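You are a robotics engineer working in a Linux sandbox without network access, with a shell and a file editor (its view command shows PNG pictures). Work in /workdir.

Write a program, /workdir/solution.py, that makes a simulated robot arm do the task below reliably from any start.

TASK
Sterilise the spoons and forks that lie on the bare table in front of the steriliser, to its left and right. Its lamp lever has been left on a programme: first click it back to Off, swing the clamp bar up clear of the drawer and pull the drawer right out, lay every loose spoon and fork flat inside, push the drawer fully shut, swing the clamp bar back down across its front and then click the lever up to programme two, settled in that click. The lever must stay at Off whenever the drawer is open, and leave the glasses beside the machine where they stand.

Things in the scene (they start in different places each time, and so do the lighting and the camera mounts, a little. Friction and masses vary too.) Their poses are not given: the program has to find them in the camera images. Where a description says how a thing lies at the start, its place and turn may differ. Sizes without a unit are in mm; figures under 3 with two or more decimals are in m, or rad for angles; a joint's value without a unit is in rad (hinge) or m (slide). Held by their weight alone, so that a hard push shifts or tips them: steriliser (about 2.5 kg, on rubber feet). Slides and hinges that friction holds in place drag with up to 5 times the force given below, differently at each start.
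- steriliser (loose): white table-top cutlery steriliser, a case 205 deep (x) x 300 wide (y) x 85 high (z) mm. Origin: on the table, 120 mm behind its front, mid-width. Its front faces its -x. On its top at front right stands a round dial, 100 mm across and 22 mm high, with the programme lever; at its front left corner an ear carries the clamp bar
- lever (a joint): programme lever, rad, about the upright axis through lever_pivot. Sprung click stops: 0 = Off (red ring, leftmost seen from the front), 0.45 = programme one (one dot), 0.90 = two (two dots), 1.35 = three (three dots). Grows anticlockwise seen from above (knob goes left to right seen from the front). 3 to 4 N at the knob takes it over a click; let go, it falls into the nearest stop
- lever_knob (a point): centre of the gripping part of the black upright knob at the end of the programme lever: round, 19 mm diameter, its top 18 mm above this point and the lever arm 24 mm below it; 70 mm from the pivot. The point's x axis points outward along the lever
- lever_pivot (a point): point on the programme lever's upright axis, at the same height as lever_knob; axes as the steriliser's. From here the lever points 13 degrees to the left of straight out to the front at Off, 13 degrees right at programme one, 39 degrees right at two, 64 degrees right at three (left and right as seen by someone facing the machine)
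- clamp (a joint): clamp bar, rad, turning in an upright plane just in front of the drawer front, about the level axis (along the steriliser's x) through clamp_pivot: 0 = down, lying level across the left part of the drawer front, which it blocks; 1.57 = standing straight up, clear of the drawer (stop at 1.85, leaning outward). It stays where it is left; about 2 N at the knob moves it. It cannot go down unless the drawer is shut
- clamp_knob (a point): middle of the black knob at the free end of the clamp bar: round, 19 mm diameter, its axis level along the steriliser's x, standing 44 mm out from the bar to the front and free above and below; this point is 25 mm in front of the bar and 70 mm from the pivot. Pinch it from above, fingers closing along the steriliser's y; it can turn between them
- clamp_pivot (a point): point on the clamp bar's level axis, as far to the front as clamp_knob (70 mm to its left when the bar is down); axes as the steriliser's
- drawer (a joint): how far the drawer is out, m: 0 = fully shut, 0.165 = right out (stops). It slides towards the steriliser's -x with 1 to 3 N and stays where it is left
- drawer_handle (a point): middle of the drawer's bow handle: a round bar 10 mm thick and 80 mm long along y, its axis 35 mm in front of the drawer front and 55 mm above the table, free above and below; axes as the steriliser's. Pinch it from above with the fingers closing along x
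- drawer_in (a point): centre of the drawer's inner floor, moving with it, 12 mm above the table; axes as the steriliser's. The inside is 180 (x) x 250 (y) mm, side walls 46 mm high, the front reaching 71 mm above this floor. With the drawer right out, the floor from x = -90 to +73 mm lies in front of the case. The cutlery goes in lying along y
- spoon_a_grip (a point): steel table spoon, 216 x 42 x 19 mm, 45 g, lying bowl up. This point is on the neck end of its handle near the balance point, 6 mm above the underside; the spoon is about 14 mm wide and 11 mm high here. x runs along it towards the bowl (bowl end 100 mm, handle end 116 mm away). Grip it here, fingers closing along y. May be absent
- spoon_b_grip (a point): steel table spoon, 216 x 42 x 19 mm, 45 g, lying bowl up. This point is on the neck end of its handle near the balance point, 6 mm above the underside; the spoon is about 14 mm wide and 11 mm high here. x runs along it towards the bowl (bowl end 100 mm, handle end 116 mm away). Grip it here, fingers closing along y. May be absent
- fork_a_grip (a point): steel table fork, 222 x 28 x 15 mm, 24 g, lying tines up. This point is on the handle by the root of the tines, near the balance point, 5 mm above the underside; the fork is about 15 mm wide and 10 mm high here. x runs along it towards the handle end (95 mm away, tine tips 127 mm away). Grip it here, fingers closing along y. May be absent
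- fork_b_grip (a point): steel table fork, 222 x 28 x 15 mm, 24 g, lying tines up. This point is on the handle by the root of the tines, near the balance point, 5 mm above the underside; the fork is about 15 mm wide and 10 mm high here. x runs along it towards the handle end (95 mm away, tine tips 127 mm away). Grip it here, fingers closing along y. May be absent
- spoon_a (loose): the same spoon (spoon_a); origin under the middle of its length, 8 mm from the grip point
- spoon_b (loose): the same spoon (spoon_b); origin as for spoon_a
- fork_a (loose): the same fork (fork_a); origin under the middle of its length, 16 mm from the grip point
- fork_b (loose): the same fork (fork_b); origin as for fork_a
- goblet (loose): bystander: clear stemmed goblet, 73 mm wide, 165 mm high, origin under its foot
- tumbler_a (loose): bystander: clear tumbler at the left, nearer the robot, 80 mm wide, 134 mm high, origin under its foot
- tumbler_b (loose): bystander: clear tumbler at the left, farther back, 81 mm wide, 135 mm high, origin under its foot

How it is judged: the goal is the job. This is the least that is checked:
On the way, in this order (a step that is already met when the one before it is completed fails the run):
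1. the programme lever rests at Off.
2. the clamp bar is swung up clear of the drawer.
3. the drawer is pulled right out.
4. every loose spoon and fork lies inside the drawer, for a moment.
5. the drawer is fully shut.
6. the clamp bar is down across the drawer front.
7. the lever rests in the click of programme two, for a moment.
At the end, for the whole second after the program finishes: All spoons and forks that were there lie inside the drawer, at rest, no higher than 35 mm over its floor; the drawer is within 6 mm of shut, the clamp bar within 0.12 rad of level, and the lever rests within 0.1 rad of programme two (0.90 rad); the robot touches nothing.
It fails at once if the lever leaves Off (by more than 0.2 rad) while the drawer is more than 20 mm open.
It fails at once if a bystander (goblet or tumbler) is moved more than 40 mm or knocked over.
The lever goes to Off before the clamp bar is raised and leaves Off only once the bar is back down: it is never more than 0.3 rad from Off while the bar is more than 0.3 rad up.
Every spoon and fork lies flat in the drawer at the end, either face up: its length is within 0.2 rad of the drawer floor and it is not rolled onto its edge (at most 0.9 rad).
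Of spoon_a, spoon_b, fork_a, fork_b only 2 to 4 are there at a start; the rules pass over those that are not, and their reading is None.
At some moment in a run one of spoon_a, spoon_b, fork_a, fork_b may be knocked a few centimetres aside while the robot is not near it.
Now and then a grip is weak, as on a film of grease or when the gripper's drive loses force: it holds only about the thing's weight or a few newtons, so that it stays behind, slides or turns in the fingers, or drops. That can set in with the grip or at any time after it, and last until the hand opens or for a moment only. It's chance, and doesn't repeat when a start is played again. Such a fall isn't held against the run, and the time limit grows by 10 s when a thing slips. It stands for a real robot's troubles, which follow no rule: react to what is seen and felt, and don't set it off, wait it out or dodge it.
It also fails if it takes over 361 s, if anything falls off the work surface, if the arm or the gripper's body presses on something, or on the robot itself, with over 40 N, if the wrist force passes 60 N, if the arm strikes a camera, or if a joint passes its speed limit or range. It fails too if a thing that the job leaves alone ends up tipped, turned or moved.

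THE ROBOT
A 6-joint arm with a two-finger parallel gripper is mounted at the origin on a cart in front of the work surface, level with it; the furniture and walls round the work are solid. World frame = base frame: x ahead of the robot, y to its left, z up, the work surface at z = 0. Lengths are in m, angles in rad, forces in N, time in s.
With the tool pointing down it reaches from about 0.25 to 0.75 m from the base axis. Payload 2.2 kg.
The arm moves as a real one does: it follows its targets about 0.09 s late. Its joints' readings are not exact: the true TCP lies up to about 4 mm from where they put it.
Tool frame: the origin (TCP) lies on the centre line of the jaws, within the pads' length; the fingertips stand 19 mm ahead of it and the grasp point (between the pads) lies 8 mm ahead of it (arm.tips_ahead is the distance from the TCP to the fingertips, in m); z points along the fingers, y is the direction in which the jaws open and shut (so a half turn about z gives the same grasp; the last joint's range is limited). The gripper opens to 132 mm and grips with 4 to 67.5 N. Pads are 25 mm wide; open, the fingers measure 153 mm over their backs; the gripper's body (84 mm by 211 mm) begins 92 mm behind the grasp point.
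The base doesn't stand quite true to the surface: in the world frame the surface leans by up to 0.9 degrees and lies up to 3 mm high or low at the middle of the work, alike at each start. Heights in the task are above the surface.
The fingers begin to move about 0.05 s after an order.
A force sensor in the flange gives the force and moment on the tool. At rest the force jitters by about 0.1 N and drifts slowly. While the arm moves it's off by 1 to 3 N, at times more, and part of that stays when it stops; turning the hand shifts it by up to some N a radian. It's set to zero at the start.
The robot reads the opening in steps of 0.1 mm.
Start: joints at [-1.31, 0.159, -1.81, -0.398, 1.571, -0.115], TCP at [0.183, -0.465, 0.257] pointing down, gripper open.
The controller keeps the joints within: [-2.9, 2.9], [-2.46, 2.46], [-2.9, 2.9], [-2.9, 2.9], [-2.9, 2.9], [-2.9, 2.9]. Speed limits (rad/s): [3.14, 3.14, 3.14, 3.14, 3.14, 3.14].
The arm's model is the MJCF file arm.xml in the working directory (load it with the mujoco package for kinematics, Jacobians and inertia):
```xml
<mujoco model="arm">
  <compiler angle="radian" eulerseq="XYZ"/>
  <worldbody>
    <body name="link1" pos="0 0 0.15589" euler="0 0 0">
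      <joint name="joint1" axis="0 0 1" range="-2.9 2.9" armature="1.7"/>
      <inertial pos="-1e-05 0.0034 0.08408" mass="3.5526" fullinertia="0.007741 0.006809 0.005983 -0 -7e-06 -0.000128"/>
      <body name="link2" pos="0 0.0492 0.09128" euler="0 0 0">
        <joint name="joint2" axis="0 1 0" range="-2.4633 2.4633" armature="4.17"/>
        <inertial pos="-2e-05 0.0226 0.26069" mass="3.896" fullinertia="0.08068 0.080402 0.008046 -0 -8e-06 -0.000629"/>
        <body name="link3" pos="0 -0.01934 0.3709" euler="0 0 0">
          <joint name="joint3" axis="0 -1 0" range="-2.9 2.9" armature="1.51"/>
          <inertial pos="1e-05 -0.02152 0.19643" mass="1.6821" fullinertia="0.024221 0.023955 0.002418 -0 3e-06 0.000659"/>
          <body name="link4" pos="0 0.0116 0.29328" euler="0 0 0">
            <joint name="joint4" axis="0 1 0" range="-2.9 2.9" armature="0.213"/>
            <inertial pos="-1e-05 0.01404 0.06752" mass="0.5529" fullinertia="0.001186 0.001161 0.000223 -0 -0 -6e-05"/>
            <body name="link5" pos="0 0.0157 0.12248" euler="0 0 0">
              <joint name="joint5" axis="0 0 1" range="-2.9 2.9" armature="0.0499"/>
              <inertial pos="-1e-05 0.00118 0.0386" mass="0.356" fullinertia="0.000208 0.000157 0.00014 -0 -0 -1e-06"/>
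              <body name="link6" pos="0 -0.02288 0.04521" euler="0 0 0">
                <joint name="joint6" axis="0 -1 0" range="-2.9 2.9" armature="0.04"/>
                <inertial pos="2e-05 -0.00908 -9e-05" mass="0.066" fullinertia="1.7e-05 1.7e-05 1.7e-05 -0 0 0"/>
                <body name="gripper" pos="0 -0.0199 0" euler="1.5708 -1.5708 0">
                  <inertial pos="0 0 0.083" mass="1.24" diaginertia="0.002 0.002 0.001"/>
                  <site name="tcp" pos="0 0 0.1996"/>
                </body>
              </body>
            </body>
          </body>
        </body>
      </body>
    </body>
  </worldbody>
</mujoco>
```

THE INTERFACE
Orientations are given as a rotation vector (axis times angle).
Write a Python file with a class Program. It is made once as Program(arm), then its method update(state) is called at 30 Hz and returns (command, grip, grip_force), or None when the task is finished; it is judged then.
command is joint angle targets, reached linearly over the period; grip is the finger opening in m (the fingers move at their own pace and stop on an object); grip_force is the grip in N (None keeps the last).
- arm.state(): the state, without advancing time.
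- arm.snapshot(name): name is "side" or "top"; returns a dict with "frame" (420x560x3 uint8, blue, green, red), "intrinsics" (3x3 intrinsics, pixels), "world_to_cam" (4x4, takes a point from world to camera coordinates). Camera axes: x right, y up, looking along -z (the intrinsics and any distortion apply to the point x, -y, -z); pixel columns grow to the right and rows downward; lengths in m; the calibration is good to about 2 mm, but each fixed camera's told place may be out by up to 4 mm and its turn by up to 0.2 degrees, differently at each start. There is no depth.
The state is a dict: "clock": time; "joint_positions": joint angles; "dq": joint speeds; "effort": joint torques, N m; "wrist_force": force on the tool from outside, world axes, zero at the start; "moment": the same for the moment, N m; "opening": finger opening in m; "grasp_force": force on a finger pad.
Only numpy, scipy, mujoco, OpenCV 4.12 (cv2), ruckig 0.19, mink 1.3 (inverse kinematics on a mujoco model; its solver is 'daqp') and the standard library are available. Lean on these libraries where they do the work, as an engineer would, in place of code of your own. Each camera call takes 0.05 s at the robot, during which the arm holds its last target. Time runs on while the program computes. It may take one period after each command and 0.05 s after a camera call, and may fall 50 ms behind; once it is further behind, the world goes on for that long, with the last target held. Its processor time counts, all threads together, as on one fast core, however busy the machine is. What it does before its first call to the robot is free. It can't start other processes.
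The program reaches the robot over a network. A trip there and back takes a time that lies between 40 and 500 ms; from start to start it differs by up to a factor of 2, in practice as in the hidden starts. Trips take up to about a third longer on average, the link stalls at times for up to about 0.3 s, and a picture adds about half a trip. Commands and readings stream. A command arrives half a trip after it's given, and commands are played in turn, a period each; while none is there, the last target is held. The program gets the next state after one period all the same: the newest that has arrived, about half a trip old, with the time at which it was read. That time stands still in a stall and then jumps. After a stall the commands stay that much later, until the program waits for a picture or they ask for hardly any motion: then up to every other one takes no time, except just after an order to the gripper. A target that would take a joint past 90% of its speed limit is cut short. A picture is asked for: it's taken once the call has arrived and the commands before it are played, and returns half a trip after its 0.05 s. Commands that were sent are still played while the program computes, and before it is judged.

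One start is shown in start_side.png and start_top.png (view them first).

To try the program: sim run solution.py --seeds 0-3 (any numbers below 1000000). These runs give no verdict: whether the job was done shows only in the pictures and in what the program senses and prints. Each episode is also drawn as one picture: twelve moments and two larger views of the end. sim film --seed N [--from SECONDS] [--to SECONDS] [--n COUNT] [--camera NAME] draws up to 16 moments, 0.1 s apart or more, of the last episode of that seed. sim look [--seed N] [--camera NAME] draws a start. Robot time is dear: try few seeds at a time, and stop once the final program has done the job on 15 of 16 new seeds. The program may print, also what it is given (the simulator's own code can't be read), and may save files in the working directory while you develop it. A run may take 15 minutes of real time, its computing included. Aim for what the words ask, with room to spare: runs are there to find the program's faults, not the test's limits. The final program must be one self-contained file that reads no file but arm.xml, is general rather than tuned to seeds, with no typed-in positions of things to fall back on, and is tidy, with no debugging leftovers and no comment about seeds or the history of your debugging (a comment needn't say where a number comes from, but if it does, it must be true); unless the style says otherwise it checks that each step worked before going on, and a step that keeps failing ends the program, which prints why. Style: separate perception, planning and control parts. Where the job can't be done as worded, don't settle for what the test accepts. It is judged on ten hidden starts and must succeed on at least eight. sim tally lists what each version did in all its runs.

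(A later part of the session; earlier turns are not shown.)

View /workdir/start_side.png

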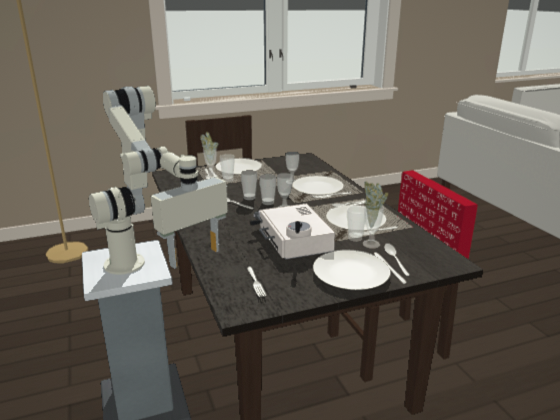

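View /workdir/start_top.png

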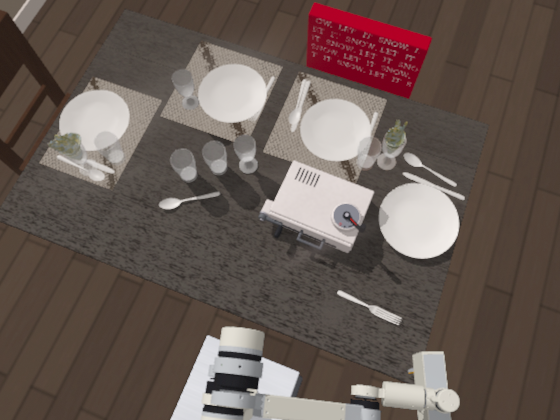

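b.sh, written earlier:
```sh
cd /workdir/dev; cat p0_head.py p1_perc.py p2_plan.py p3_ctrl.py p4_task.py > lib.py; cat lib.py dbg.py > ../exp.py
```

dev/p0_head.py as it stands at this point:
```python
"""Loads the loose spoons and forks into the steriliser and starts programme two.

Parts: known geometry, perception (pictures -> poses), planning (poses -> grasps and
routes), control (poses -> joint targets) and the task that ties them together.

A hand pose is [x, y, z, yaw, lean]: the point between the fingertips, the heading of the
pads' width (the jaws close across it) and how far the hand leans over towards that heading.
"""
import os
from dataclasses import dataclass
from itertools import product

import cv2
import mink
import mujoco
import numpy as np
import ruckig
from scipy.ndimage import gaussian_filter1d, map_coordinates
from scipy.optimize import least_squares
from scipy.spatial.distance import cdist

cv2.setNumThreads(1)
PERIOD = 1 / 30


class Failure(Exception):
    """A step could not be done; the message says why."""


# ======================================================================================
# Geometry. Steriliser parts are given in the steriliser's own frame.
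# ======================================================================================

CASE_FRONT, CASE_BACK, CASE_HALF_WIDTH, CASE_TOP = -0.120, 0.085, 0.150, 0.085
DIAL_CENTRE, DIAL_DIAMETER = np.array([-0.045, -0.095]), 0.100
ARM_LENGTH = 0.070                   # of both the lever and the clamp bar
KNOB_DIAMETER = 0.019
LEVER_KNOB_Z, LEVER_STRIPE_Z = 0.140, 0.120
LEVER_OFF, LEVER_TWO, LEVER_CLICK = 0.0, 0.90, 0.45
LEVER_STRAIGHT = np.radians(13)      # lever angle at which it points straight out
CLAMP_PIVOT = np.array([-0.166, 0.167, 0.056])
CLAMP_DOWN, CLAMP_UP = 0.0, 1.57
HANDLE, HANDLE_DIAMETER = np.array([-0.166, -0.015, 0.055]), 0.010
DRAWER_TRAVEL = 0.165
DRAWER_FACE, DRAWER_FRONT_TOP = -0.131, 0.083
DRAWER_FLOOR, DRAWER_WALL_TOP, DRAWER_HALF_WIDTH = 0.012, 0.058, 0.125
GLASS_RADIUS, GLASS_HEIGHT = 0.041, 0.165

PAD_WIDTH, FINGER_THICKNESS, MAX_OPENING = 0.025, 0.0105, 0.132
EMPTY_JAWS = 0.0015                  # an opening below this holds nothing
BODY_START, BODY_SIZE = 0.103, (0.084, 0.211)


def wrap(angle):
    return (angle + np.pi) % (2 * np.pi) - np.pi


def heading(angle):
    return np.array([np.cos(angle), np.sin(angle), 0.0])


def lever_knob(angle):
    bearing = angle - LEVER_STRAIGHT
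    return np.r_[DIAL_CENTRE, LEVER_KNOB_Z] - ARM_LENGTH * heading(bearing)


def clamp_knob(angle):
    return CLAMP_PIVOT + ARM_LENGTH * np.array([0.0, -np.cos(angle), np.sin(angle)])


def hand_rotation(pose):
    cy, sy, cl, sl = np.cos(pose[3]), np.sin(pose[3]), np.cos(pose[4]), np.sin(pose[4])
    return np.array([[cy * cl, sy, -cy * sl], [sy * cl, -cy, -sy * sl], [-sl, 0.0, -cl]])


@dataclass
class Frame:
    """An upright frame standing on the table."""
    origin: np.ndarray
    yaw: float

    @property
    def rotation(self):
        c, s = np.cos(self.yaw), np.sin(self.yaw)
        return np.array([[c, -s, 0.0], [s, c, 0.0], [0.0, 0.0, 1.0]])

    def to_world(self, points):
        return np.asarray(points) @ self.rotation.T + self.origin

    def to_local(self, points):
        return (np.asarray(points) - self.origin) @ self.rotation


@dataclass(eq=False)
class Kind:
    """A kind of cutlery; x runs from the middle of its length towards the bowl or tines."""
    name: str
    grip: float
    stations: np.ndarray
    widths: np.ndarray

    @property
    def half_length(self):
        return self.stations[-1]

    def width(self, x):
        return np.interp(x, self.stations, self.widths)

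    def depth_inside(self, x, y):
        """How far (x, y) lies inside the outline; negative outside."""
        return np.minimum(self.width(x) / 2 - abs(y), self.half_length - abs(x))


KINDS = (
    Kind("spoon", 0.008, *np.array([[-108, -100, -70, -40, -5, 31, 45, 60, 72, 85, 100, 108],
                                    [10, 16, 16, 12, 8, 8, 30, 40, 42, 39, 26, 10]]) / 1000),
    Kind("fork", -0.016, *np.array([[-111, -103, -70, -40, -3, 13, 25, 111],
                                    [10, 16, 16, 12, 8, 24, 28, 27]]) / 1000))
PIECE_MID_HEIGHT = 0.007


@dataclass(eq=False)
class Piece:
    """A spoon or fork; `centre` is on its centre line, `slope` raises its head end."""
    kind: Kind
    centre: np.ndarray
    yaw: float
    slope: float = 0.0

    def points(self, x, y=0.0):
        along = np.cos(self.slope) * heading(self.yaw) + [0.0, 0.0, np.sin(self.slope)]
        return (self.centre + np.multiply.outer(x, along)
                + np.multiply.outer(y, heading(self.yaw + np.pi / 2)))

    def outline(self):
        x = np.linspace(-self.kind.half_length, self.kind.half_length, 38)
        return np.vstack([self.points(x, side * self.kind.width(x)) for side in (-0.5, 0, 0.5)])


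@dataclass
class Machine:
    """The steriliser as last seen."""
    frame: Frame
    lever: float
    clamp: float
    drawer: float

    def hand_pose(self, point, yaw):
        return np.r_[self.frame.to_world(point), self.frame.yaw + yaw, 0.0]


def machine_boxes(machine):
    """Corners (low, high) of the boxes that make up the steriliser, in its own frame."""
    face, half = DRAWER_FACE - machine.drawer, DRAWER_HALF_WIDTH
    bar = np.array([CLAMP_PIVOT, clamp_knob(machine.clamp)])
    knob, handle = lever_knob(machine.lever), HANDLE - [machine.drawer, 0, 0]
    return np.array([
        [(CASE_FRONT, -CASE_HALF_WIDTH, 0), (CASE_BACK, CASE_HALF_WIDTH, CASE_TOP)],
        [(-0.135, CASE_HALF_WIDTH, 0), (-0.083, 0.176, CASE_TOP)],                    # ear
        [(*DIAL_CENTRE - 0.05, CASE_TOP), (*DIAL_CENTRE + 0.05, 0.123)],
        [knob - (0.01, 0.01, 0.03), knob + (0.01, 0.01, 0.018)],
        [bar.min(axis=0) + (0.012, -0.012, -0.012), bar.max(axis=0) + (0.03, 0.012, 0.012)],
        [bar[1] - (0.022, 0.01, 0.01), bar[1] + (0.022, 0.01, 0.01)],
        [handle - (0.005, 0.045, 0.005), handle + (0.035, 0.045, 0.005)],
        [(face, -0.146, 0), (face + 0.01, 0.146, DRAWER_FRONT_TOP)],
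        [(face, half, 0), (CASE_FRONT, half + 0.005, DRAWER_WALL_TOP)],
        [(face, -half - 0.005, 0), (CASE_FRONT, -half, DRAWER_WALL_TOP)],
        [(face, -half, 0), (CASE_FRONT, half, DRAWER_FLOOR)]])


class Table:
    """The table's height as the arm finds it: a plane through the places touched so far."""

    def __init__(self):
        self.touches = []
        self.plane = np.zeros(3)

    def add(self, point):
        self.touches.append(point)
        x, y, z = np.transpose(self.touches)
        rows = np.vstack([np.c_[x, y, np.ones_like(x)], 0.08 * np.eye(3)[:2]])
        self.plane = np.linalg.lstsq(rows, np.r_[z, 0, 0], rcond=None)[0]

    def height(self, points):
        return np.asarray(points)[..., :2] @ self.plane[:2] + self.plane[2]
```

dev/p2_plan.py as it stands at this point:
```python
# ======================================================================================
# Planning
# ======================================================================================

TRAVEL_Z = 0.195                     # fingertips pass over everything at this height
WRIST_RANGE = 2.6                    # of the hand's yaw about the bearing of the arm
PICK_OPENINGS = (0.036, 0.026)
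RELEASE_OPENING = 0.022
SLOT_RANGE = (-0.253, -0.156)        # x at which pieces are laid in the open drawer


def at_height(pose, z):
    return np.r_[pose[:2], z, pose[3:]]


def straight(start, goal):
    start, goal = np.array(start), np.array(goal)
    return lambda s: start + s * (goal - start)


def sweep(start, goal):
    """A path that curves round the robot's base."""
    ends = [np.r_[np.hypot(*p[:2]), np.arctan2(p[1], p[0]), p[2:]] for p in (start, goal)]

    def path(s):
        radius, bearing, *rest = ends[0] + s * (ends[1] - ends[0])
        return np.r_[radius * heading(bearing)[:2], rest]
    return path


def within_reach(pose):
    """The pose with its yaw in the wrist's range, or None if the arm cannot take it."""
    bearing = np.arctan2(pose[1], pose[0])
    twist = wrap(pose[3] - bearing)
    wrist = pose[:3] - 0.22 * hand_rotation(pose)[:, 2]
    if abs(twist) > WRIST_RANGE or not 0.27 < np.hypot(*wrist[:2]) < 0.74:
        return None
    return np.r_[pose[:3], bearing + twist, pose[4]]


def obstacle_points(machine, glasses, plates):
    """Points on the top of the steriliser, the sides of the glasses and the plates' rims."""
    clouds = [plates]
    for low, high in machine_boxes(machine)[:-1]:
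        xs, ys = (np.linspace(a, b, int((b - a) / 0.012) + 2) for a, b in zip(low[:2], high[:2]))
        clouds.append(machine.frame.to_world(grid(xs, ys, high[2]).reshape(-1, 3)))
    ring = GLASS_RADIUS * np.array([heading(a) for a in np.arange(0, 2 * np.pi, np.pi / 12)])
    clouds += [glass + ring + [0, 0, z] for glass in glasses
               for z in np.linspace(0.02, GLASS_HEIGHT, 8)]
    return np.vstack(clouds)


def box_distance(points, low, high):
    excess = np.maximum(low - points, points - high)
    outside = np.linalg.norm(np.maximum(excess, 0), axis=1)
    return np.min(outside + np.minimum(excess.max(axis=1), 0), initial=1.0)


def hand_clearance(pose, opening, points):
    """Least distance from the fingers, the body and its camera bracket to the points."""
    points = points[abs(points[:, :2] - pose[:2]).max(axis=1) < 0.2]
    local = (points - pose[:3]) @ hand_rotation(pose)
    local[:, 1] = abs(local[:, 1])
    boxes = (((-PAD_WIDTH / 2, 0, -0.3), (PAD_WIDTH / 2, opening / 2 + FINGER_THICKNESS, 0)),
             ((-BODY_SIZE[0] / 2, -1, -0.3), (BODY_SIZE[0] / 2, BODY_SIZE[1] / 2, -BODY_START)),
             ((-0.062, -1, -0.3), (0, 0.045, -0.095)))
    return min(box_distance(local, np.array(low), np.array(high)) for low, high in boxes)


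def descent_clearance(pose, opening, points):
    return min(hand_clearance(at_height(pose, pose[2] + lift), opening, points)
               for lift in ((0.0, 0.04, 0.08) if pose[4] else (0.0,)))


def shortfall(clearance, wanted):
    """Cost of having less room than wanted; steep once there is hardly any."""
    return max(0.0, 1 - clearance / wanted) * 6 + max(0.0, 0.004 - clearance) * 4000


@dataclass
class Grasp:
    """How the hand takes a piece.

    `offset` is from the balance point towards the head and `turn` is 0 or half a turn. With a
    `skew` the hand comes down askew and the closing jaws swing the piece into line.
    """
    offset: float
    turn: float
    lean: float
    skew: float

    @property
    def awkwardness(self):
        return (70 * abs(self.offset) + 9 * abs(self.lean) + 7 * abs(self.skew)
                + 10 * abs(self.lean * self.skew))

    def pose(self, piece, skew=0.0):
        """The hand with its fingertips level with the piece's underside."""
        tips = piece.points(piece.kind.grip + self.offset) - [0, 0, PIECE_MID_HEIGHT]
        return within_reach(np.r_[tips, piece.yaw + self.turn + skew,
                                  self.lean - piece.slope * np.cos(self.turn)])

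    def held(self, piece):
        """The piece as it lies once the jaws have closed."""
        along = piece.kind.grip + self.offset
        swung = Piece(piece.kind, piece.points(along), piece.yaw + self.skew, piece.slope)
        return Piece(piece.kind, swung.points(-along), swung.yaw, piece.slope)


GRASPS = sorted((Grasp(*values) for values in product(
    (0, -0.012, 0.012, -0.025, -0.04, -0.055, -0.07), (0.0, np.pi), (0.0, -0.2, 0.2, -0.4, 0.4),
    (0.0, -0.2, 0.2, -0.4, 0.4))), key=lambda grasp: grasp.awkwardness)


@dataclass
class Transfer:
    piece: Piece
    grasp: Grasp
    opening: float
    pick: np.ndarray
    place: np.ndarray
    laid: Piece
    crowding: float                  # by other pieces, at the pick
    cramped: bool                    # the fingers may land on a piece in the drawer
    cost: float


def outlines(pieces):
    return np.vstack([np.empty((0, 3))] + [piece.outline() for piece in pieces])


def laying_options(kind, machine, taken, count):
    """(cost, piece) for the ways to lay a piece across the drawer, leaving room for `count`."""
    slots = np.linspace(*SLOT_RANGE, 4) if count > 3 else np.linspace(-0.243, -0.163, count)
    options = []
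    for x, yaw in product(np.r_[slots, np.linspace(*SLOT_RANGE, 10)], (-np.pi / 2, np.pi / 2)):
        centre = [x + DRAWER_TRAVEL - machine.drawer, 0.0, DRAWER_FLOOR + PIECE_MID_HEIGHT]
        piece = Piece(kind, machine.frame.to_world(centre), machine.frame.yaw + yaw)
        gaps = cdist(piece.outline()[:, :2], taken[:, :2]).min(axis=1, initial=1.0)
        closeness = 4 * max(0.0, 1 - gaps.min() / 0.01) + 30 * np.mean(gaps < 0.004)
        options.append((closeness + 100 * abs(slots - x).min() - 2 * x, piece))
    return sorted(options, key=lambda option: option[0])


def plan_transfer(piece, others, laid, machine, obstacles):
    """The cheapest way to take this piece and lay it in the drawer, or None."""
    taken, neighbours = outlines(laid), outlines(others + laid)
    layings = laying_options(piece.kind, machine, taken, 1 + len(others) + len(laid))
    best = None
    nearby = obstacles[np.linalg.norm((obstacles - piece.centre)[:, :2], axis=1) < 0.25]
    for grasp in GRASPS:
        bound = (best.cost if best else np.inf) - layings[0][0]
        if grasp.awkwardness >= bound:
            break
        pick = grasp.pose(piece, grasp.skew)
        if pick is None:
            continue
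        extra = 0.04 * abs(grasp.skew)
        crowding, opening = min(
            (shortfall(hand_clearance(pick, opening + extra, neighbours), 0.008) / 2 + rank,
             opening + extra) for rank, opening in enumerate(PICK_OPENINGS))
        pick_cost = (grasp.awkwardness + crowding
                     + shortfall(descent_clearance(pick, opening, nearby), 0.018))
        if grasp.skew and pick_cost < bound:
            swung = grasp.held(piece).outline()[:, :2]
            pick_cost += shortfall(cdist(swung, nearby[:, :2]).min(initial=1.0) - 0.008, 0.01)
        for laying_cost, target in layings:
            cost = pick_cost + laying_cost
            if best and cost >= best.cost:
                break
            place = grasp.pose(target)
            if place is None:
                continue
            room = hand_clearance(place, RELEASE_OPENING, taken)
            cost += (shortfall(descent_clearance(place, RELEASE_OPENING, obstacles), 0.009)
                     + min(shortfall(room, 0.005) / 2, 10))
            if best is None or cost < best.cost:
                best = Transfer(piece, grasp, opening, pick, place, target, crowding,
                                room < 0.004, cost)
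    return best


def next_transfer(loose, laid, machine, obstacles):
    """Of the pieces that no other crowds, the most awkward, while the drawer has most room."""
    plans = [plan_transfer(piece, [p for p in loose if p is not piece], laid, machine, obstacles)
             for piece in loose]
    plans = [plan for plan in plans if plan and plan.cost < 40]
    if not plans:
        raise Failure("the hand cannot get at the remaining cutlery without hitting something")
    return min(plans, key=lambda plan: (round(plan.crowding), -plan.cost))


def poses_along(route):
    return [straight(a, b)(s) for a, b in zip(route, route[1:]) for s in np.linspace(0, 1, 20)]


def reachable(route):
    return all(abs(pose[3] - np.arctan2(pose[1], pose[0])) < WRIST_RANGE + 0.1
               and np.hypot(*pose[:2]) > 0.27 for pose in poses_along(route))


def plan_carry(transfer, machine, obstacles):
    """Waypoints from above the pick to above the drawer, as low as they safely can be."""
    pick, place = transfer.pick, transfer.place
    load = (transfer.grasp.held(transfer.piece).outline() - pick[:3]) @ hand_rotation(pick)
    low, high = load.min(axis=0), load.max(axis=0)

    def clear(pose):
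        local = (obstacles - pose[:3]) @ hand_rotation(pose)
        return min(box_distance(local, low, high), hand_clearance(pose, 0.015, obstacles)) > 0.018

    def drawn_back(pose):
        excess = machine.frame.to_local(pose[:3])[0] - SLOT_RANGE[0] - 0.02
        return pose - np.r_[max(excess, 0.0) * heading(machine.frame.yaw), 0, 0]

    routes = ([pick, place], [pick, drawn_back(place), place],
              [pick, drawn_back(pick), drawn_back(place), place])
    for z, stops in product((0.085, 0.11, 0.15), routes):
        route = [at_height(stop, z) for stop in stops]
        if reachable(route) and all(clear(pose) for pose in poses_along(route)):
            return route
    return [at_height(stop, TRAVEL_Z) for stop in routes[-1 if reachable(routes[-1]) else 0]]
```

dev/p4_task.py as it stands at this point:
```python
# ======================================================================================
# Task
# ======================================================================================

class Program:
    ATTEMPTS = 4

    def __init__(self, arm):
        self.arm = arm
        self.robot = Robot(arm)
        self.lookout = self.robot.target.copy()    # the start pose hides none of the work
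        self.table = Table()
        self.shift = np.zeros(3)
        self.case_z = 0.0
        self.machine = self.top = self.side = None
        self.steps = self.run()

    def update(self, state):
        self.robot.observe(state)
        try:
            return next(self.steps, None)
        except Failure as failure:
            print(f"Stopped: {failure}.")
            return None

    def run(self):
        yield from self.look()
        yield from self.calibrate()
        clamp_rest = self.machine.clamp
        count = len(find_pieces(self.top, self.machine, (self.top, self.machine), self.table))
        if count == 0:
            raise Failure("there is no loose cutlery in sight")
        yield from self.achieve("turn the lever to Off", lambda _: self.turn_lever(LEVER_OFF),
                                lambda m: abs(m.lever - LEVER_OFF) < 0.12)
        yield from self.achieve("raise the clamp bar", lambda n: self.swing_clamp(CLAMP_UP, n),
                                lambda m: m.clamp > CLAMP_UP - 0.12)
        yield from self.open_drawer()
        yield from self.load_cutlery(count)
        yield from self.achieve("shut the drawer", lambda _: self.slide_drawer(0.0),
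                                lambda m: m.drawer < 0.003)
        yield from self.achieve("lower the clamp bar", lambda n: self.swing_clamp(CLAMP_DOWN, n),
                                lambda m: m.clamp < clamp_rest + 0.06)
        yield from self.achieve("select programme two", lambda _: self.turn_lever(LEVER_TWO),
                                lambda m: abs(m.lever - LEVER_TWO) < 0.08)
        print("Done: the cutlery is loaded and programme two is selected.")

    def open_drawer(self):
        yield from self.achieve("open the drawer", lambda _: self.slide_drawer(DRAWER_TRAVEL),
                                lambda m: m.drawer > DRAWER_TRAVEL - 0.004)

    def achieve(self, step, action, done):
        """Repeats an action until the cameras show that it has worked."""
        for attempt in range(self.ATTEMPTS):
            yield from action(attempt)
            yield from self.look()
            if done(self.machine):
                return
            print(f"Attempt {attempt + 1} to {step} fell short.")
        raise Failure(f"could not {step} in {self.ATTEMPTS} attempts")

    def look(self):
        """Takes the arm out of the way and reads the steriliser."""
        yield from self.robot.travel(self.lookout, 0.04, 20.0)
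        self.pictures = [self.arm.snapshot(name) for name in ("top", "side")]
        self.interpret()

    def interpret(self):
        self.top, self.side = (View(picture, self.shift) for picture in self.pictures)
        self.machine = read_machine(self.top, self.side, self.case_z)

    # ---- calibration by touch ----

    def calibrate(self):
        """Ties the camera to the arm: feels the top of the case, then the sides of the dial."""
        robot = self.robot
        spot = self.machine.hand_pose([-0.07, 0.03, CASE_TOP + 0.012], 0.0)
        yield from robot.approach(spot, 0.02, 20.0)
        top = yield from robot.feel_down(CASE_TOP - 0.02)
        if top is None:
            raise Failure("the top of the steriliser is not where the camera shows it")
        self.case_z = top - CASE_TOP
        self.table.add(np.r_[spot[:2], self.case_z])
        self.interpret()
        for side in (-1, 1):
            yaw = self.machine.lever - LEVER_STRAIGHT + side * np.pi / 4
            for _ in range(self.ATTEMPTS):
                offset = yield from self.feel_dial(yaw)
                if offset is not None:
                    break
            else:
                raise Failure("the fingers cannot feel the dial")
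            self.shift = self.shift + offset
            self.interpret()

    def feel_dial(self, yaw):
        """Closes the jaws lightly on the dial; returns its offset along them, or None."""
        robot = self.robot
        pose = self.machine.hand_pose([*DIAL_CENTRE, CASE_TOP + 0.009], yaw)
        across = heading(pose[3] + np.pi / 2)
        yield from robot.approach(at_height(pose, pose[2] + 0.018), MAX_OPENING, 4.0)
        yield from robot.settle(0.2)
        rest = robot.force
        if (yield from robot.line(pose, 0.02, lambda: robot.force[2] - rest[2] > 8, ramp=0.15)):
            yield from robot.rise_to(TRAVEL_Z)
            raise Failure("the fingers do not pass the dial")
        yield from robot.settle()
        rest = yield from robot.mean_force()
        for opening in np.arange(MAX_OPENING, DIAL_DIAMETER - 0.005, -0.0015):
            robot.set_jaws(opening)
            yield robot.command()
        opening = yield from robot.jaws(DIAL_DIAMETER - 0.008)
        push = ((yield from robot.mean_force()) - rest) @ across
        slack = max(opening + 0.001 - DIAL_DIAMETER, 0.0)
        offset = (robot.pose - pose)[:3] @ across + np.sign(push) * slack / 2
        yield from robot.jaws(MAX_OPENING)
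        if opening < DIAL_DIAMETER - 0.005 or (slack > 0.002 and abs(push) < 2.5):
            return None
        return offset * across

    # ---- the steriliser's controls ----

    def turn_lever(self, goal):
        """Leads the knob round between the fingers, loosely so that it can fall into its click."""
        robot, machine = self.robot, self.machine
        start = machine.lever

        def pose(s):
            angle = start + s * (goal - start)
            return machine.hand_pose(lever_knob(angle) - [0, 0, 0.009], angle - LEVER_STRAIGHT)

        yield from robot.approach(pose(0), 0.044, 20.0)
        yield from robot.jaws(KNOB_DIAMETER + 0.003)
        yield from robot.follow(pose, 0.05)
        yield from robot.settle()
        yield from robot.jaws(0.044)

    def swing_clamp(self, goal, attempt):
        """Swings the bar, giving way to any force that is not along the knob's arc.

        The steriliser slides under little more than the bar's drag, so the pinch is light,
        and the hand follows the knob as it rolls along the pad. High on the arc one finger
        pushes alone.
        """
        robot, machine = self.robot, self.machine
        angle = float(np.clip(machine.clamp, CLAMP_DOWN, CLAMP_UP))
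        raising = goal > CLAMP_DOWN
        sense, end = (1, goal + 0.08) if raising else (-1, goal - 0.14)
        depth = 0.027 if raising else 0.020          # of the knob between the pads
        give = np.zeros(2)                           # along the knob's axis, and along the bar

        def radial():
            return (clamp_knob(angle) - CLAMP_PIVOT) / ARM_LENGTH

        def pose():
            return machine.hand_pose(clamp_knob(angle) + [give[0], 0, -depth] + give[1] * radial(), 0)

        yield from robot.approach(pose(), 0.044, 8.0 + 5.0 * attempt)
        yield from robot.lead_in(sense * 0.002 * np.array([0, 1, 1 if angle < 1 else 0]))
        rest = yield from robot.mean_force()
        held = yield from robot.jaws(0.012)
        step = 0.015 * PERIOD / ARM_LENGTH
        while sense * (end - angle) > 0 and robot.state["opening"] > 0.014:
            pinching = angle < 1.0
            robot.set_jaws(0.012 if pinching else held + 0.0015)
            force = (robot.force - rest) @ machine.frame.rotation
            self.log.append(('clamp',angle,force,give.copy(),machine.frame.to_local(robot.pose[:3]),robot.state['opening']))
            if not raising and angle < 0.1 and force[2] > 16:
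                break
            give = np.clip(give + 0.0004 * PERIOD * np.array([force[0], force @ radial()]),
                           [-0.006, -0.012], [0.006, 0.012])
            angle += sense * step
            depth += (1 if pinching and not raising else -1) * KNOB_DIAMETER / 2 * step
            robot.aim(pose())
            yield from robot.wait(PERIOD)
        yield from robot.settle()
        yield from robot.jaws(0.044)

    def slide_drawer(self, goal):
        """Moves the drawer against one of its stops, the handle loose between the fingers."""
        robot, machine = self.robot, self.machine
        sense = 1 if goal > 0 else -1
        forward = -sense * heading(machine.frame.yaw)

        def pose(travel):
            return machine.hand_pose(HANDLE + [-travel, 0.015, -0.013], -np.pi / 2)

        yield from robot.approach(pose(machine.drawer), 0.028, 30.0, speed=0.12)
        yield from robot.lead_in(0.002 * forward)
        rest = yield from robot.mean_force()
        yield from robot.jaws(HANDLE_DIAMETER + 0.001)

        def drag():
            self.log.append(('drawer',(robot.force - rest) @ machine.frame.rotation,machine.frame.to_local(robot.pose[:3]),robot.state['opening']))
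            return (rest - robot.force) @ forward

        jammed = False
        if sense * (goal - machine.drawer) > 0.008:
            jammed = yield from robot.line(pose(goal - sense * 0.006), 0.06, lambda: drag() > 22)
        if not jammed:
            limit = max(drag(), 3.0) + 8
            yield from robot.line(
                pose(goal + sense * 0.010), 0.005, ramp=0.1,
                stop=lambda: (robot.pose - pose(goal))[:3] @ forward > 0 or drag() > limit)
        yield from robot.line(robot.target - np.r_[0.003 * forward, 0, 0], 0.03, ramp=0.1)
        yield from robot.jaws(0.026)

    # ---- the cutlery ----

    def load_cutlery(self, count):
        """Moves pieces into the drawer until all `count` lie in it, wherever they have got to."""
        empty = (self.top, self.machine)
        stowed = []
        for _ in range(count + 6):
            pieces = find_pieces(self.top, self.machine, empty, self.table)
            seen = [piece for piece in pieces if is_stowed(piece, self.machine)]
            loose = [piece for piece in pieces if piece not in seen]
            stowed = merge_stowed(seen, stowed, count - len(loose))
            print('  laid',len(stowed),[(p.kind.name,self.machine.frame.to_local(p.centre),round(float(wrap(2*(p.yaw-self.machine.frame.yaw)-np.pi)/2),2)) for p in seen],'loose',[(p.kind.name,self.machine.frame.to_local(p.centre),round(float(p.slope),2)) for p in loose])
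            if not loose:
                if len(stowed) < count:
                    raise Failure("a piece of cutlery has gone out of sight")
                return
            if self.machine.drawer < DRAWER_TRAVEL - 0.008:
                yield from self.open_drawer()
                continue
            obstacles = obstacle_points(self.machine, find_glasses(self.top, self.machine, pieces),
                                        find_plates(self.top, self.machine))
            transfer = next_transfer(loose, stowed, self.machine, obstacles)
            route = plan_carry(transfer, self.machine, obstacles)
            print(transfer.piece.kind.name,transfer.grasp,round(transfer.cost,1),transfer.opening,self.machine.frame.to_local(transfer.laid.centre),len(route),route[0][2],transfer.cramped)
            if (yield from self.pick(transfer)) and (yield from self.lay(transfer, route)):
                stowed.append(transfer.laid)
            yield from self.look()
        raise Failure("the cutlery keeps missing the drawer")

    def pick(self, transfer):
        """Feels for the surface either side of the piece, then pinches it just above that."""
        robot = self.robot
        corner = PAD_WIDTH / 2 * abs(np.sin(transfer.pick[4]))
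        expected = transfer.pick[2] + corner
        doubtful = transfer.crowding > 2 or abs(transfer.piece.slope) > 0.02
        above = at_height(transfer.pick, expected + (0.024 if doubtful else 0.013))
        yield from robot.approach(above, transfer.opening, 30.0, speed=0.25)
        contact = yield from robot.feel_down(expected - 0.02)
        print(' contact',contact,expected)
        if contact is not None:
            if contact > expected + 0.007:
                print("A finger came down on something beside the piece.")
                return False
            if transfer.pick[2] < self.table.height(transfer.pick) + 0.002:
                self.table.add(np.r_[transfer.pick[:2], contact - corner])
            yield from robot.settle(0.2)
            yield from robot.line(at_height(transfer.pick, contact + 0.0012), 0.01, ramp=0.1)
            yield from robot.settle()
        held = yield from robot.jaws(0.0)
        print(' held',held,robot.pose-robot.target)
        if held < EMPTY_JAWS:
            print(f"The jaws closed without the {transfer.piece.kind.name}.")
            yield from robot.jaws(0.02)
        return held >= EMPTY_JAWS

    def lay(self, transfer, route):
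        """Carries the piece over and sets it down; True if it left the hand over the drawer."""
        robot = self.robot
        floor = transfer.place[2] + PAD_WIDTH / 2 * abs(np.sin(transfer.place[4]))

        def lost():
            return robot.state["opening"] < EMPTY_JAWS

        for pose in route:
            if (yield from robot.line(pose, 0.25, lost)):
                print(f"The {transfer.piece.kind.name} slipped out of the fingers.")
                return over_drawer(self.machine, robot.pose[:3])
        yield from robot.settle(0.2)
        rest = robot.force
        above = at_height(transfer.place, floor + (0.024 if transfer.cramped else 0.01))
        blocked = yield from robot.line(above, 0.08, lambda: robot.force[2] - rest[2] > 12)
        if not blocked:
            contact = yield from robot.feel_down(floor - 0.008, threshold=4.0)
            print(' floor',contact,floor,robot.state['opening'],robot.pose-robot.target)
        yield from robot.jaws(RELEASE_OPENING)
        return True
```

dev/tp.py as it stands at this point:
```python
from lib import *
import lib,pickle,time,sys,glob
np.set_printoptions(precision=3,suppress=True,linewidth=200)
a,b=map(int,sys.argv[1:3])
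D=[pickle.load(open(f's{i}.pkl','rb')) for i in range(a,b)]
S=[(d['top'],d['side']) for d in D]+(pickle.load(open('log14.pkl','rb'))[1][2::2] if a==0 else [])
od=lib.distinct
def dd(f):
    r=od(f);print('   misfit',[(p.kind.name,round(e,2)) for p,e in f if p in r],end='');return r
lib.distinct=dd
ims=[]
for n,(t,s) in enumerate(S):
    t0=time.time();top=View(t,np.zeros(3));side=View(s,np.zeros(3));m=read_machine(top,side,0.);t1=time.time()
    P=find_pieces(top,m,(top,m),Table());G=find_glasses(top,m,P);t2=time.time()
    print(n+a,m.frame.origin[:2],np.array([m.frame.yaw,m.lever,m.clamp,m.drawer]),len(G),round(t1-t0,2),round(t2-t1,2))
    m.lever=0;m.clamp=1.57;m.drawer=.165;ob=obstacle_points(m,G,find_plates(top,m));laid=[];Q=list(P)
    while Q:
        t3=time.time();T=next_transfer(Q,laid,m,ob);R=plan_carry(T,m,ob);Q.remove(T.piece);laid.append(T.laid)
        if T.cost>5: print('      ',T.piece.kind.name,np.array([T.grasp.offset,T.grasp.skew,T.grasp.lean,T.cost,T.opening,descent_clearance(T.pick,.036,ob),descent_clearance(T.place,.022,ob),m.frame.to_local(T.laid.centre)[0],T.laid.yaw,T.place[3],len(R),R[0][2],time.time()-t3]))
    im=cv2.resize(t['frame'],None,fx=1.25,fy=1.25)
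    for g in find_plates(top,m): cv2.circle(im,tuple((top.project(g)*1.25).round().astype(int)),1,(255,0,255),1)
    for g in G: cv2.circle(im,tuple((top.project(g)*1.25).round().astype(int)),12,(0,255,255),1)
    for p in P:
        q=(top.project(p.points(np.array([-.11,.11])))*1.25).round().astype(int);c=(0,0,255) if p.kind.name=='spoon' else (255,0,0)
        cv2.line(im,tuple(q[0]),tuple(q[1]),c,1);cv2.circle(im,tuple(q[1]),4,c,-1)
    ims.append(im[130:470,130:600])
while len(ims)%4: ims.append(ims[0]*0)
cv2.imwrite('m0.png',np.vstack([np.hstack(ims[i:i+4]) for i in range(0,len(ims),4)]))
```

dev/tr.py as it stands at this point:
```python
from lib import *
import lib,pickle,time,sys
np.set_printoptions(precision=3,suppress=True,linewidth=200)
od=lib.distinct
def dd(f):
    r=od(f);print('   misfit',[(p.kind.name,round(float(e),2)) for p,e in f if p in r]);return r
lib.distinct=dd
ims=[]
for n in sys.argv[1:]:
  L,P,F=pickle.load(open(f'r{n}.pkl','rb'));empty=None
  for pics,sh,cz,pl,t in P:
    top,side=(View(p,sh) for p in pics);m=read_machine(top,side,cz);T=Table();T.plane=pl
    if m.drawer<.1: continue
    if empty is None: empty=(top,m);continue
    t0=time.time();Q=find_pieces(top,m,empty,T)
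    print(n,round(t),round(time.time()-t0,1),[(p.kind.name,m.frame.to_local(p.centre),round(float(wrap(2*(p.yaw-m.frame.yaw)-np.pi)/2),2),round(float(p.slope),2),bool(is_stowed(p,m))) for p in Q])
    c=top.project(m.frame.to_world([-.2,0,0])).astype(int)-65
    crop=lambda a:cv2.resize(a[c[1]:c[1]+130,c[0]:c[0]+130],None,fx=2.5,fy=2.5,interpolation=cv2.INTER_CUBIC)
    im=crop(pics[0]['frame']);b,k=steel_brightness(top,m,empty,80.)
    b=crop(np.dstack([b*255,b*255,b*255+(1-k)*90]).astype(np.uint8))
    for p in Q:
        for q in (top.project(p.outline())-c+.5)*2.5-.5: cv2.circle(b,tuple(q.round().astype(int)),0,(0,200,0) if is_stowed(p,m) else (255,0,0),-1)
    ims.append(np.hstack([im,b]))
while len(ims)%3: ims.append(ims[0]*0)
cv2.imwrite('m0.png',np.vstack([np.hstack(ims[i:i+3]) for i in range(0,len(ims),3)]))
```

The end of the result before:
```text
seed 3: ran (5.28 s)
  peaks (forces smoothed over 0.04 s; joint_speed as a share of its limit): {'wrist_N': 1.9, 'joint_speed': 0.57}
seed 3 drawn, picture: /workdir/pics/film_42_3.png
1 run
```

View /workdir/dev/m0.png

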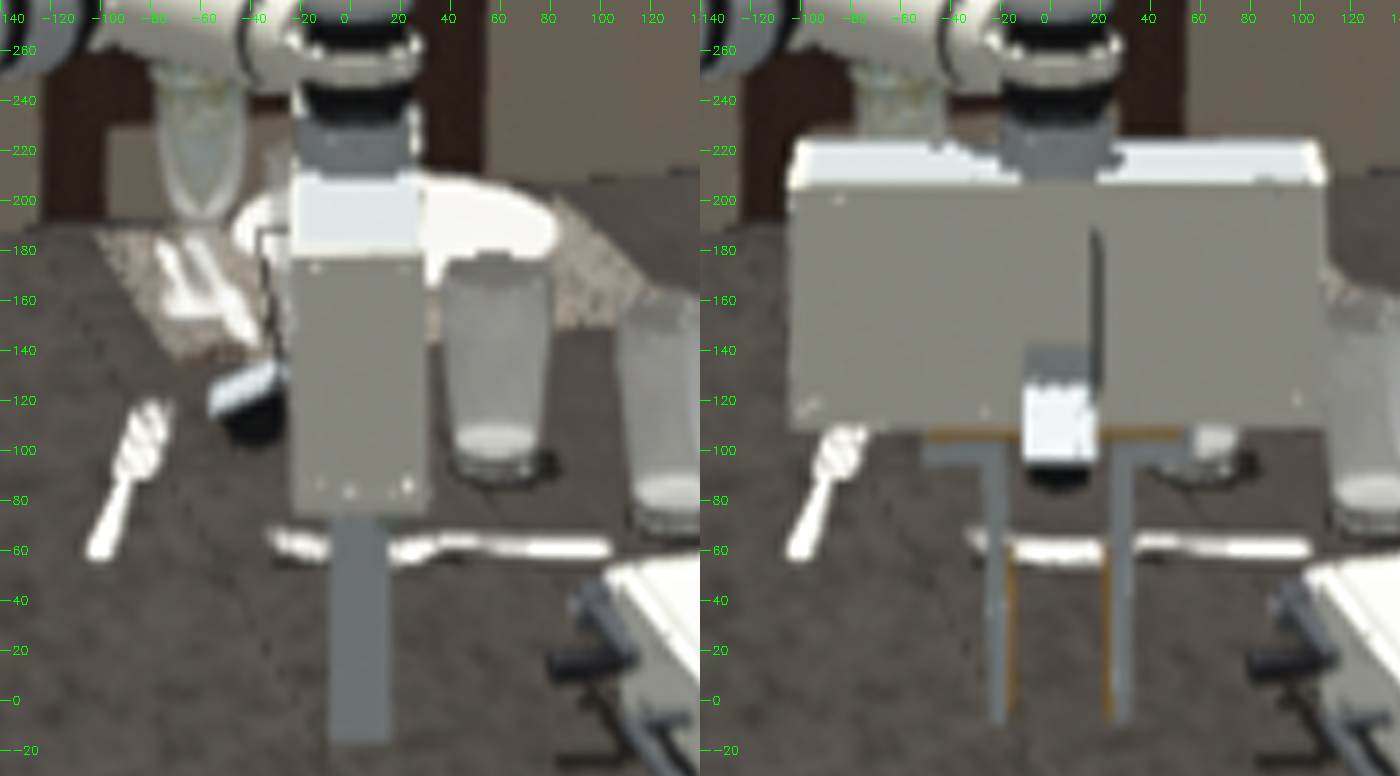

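```bash
cd /workdir/dev; python - <<'E'
s=open('p0_head.py').read()
s=s.replace("BODY_START, BODY_SIZE = 0.103, (0.084, 0.211)","BODY_START = 0.101                   # behind the fingertips\nBODY_HALF_SIZE = (0.027, 0.1055)\nBRACKET_REACH, BRACKET_HALF_WIDTH = 0.059, 0.017     # on the body's -x side")
open('p0_head.py','w').write(s)
s=open('p2_plan.py').read()
a=s.index("    boxes = (((-PAD");b=s.index("    return min(box_distance(local, np.array")
s=s[:a]+'''    boxes = (((-PAD_WIDTH / 2, -1, -0.3), (PAD_WIDTH / 2, opening / 2 + FINGER_THICKNESS, 0)),
             ((-BODY_HALF_SIZE[0], -1, -0.3), (*BODY_HALF_SIZE, -BODY_START)),
             ((-BRACKET_REACH, -1, -0.3), (0, BRACKET_HALF_WIDTH, -BODY_START)))
'''+s[b:]
s=s.replace("descent_clearance(pick, opening, nearby), 0.018)","descent_clearance(pick, opening, nearby), 0.02)").replace("RELEASE_OPENING, obstacles), 0.009)","RELEASE_OPENING, obstacles), 0.011)")
s=s.replace('''def laying_options(kind, machine, taken, count):
    """(cost, piece) for the ways to lay a piece across the drawer, leaving room for `count`."""
''','''def gap_from_above(piece, points):
    return cdist(piece.outline()[:, :2], points[:, :2]).min(initial=1.0)


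def drawer_places(kind, machine, stowed, count):
    """(cost, piece) for the ways to lay a piece across the drawer, leaving room for `count`."""
    taken = outlines(stowed)
''')
s=s.replace('''def plan_transfer(piece, others, laid, machine, obstacles):
    """The cheapest way to take this piece and lay it in the drawer, or None."""
    taken, neighbours = outlines(laid), outlines(others + laid)
    layings = laying_options(piece.kind, machine, taken, 1 + len(others) + len(laid))
''','''def table_places(piece, others, machine, obstacles, table):
    """(cost, piece) for free places beside the open drawer."""
    options = []
    for x, y, yaw in product((-0.15, -0.2, -0.25), (-0.29, 0.32, 0.4), (-np.pi / 2, np.pi / 2)):
        centre = machine.frame.to_world([x, y, 0.0])
        centre[2] = table.height(centre) + PIECE_MID_HEIGHT
        spot = Piece(piece.kind, centre, machine.frame.yaw + yaw)
        pose = np.r_[centre, spot.yaw, 0.0]
        if (gap_from_above(spot, np.vstack([obstacles, outlines(others)])) > 0.025
                and hand_clearance(pose, PICK_OPENINGS[0], obstacles) > 0.03):
            options.append((np.linalg.norm(centre - piece.centre), spot))
    return sorted(options, key=lambda option: option[0])


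def plan_transfer(piece, others, layings, obstacles):
    """The cheapest way to take this piece and lay it in one of these places, or None."""
    neighbours = outlines(others)
''').replace("hand_clearance(place, RELEASE_OPENING, taken)","hand_clearance(place, RELEASE_OPENING, neighbours)")
s=s.replace('''            swung = grasp.held(piece).outline()[:, :2]
            pick_cost += shortfall(cdist(swung, nearby[:, :2]).min(initial=1.0) - 0.008, 0.01)''','''            pick_cost += shortfall(gap_from_above(grasp.held(piece), nearby) - 0.008, 0.01)''')
a=s.index("def next_transfer");b=s.index("    plans = [plan for plan in plans if")
s=s[:a]+'''def plan_clearing(pieces, machine, glasses, plates, table):
    """A move to a free place for a piece that the raised bar or open drawer would obstruct."""
    opened = Machine(machine.frame, machine.lever, CLAMP_UP, DRAWER_TRAVEL)
    now, later = (obstacle_points(state, glasses, plates) for state in (machine, opened))
    moving = np.vstack([cloud for cloud in machine_points(opened)[4:]])
    for piece in pieces:
        others = [other for other in pieces if other is not piece]
        direct = plan_transfer(piece, [], drawer_places(piece.kind, opened, [], 4), later)
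        cost = (direct.cost if direct else np.inf) + 10 * (gap_from_above(piece, moving) < 0.008)
        places = table_places(piece, others, machine, later, table) if cost > 5 else []
        early = places and plan_transfer(piece, others, places, now)
        if early and early.cost < min(cost - 4, 15):
            return early, plan_carry(early, machine, now)
    return None


def next_transfer(loose, stowed, machine, obstacles):
    """Of the pieces that no other crowds, the most awkward, while the drawer has most room."""
    plans = [plan_transfer(piece, [other for other in loose + stowed if other is not piece],
                           drawer_places(piece.kind, machine, stowed, len(loose + stowed)),
                           obstacles) for piece in loose]
'''+s[b:]
s=s.replace("np.vstack([cloud for cloud in machine_points(opened)[4:]])","machine_points(opened.frame, moving_boxes(opened))")
a=s.index("def obstacle_points");b=s.index("    ring = GLASS")
s=s[:a]+'''def machine_points(frame, boxes):
    """Points that cover the tops of these boxes, the drawer's floor excepted."""
    clouds = []
    for low, high in boxes[boxes[:, 1, 2] > DRAWER_FLOOR]:
        xs, ys = (np.linspace(a, b, int((b - a) / 0.012) + 2) for a, b in zip(low[:2], high[:2]))
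        clouds.append(grid(xs, ys, high[2]).reshape(-1, 3))
    return frame.to_world(np.vstack(clouds))


def obstacle_points(machine, glasses, plates):
    """Points on the top of the steriliser, the sides of the glasses and the plates' rims."""
    clouds = [machine_points(machine.frame, machine_boxes(machine)), plates]
'''+s[b:]
s=s.replace("the fingers may land on a piece in the drawer","the fingers may land on another piece at the place").replace("to above the drawer, as low","to above the place, as low")
open('p2_plan.py','w').write(s)
s=open('p0_head.py').read()
a=s.index("def machine_boxes");b=s.index("class Table")
s=s[:a]+'''def moving_boxes(machine):
    """Corners (low, high) of boxes round the clamp bar and the drawer, in the machine's frame."""
    face, half = DRAWER_FACE - machine.drawer, DRAWER_HALF_WIDTH
    bar = np.array([CLAMP_PIVOT, clamp_knob(machine.clamp)])
    handle = HANDLE - [machine.drawer, 0, 0]
    return np.array([
        [bar.min(axis=0) + (0.012, -0.012, -0.012), bar.max(axis=0) + (0.03, 0.012, 0.012)],
        [bar[1] - (0.022, 0.01, 0.01), bar[1] + (0.022, 0.01, 0.01)],                 # its knob
        [handle - (0.005, 0.045, 0.005), handle + (0.035, 0.045, 0.005)],
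        [(face, -0.146, 0), (face + 0.01, 0.146, DRAWER_FRONT_TOP)],
        [(face, half, 0), (CASE_FRONT, half + 0.005, DRAWER_WALL_TOP)],
        [(face, -half - 0.005, 0), (CASE_FRONT, -half, DRAWER_WALL_TOP)],
        [(face, -half, 0), (CASE_FRONT, half, DRAWER_FLOOR)]])


def machine_boxes(machine):
    """The same for the whole steriliser."""
    knob = lever_knob(machine.lever)
    return np.array([
        [(CASE_FRONT, -CASE_HALF_WIDTH, 0), (CASE_BACK, CASE_HALF_WIDTH, CASE_TOP)],
        [(-0.135, CASE_HALF_WIDTH, 0), (-0.083, 0.176, CASE_TOP)],                    # ear
        [(*DIAL_CENTRE - 0.05, CASE_TOP), (*DIAL_CENTRE + 0.05, 0.123)],
        [knob - (0.01, 0.01, 0.03), knob + (0.01, 0.01, 0.018)],
        *moving_boxes(machine)])


'''+s[b:]
open('p0_head.py','w').write(s)
s=open('p4_task.py').read()
s=s.replace('''        yield from self.achieve("raise the clamp''','''        yield from self.clear_the_way(count)
        yield from self.achieve("raise the clamp''')
s=s.replace('''    def load_cutlery''','''    def clear_the_way(self, count):
        """Moves aside any piece that will be hard to reach once the machine is open."""
        for _ in range(count):
            pieces = find_pieces(self.top, self.machine, (self.top, self.machine), self.table)
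            plan = plan_clearing(pieces, self.machine, find_glasses(self.top, self.machine, pieces),
                                 find_plates(self.top, self.machine), self.table)
            if plan is None:
                return
            print('clearing',plan[0].grasp,plan[0].cost,self.machine.frame.to_local(plan[0].laid.centre))
            if (yield from self.pick(plan[0])):
                yield from self.lay(*plan)
            yield from self.look()

    def load_cutlery''')
open('p4_task.py','w').write(s)
s=open('tp.py').read()
s=s.replace("m.lever=0;m.clamp","""m.lever=0;Q=list(P)
    for _ in range(3):
        C=plan_clearing(Q,m,G,find_plates(top,m),Table())
        if not C: break
        print('   CLEAR',C[0].grasp,round(C[0].cost,1),m.frame.to_local(C[0].laid.centre),len(C[1]),C[1][0][2]);Q.remove(C[0].piece);Q.append(C[0].laid)
    m.clamp""").replace("laid=[];Q=list(P)","laid=[]").replace("T.cost>5:","T.cost>3 and T.grasp.awkwardness>0:").replace("r=od(f);print(","r=od(f);str(").replace("if p in r],end='')","if p in r])").replace("str('   misfit',","str(")
open('tp.py','w').write(s)
E
sh b.sh; python tp.py 0 36 | sed 's/np.float64//g' | cut -c1-170 | grep -B1 '^  '
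```

```text
1 [ 0.675 -0.004] [ 0.098  0.893 -0.07   0.001] 13 0.17 1.99
   CLEAR Grasp(offset=0, turn=0.0, lean=0.0, skew=0.0) 0.2 [-0.15  -0.29   0.007] 2 0.085
--
3 [ 0.743 -0.045] [-0.018  0.894 -0.04  -0.   ] 14 0.17 2.58
   CLEAR Grasp(offset=0, turn=0.0, lean=0.0, skew=0.0) 0.1 [-0.25  -0.29   0.007] 2 0.085
       fork [ 0.     0.4    0.     3.665  0.052  0.02   0.022 -0.163 -1.589  1.552  4.     0.11   0.413]
--
5 [0.663 0.101] [-0.052  0.423 -0.07   0.001] 13 0.11 3.62
       fork [-0.055  0.     0.     4.176  0.036  0.023  0.021 -0.163 -1.623 -1.623  4.     0.11   0.275]
--
7 [0.675 0.064] [-0.089  0.887 -0.06   0.001] 11 0.09 2.1
       spoon [ 0.    -0.4   -0.2    6.421  0.052  0.018  0.021 -0.163  1.482 -1.66   4.     0.195  0.33 ]
8 [ 0.724 -0.026] [-0.064  0.433 -0.04   0.   ] 10 0.09 5.92
       fork [ 0.012 -0.4    0.2    6.566  0.052  0.023  0.021 -0.163  1.507  1.507  4.     0.195  0.358]
--
10 [0.703 0.041] [-0.083  0.898 -0.04  -0.   ] 10 0.16 2.26
       spoon [ 0.    -0.4    0.     3.126  0.052  0.024  0.022 -0.163  1.488  1.488  3.     0.11   0.128]
--
12 [0.728 0.057] [-0.013  0.897 -0.05   0.   ] 9 0.15 3.69
   CLEAR Grasp(offset=0, turn=0.0, lean=0.0, skew=0.0) 0.2 [-0.15  -0.29   0.007] 2 0.085
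--
14 [ 0.713 -0.017] [-0.032  1.369 -0.04  -0.   ] 12 0.18 3.98
   CLEAR Grasp(offset=0, turn=0.0, lean=0.0, skew=0.0) 1.7 [-0.2   -0.29   0.007] 4 0.11
--
18 [0.649 0.052] [-0.099  1.364 -0.04  -0.   ] 11 0.17 3.49
   CLEAR Grasp(offset=0, turn=0.0, lean=0.0, skew=0.0) 0.1 [-0.25   0.32   0.007] 2 0.085
       spoon [ 0.    -0.2   -0.2    6.009  0.044  0.017  0.014 -0.156  1.472 -1.67   4.     0.195  0.345]
19 [0.741 0.03 ] [ 0.003  0.894 -0.03  -0.001] 9 0.17 3.57
   CLEAR Grasp(offset=-0.012, turn=0.0, lean=0.0, skew=-0.2) 2.9 [-0.15   0.32   0.007] 2 0.11
20 [ 0.707 -0.005] [ 0.037  0.916 -0.02   0.   ] 11 0.19 3.63
   CLEAR Grasp(offset=0, turn=0.0, lean=0.0, skew=0.0) 0.1 [-0.2   -0.29   0.007] 2 0.085
       spoon [-0.012  0.4    0.     3.952  0.052  0.021  0.014 -0.156 -1.534 -1.534  4.     0.195  0.161]
       spoon [ 0.012  0.     0.     4.01   0.036  0.074  0.012 -0.253  1.608  1.608  2.     0.11   0.276]
21 [0.758 0.056] [ 0.001  0.937 -0.1   -0.   ] 9 0.13 5.35
       spoon [-0.055  0.2    0.     5.576  0.044  0.02   0.022 -0.163 -1.57  -1.57   4.     0.085  0.304]
--
24 [0.654 0.107] [ 0.016  0.891 -0.07   0.001] 10 0.1 5.47
       spoon [ 0.     0.    -0.2    3.823  0.036  0.014  0.021 -0.163  1.587 -1.555  4.     0.195  0.206]
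25 [ 0.741 -0.04 ] [-0.022  0.426  0.    -0.002] 14 0.16 5.16
   CLEAR Grasp(offset=0, turn=0.0, lean=0.0, skew=0.0) 0.1 [-0.15   0.32   0.007] 2 0.11
--
27 [0.702 0.027] [ 0.106  0.914 -0.1   -0.   ] 14 0.11 3.51
   CLEAR Grasp(offset=0, turn=0.0, lean=0.0, skew=0.0) 1.1 [-0.25  -0.29   0.007] 2 0.085
       fork [-0.04  -0.2    0.2    6.726  0.044  0.022  0.021 -0.163 -1.465 -1.465  4.     0.195  0.504]
--
29 [ 0.689 -0.006] [ 0.025  0.427 -0.02  -0.001] 12 0.09 3.82
   CLEAR Grasp(offset=0, turn=0.0, lean=0.0, skew=0.0) 0.1 [-0.2    0.32   0.007] 2 0.085
--
31 [0.686 0.023] [-0.086  0.435 -0.11   0.001] 11 0.17 4.87
   CLEAR Grasp(offset=0, turn=0.0, lean=0.0, skew=0.0) 1.3 [-0.2    0.32   0.007] 2 0.085
32 [0.642 0.112] [-0.11   0.445 -0.05   0.002] 10 0.16 3.41
       spoon [ 0.012  0.     0.     4.01   0.036  0.051  0.012 -0.253  1.461  1.461  4.     0.195  0.207]
33 [0.644 0.044] [-0.109  0.422 -0.05   0.001] 14 0.17 2.79
       fork [ 0.    -0.4    0.2    7.966  0.052  0.013  0.021 -0.163  1.462  1.462  4.     0.195  0.758]
       spoon [-0.012 -0.4    0.     4.046  0.052  0.021  0.022 -0.203 -1.68  -1.68   2.     0.11   0.146]
34 [0.631 0.091] [ 0.039  0.878 -0.07   0.001] 14 0.11 3.98
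   CLEAR Grasp(offset=0, turn=0.0, lean=0.0, skew=0.0) 1.7 [-0.15  -0.29   0.007] 4 0.11
--
36 [ 0.712 -0.017] [-0.037 -0.05  -0.03  -0.001] 13 0.12 2.18
   CLEAR Grasp(offset=0, turn=0.0, lean=0.0, skew=0.0) 1.7 [-0.2   -0.29   0.007] 4 0.11
37 [0.701 0.008] [-0.104 -0.041  0.96  -0.001] 13 0.11 1.97
   CLEAR Grasp(offset=-0.07, turn=0.0, lean=-0.2, skew=0.0) 7.3 [-0.2   -0.29   0.007] 4 0.195
```

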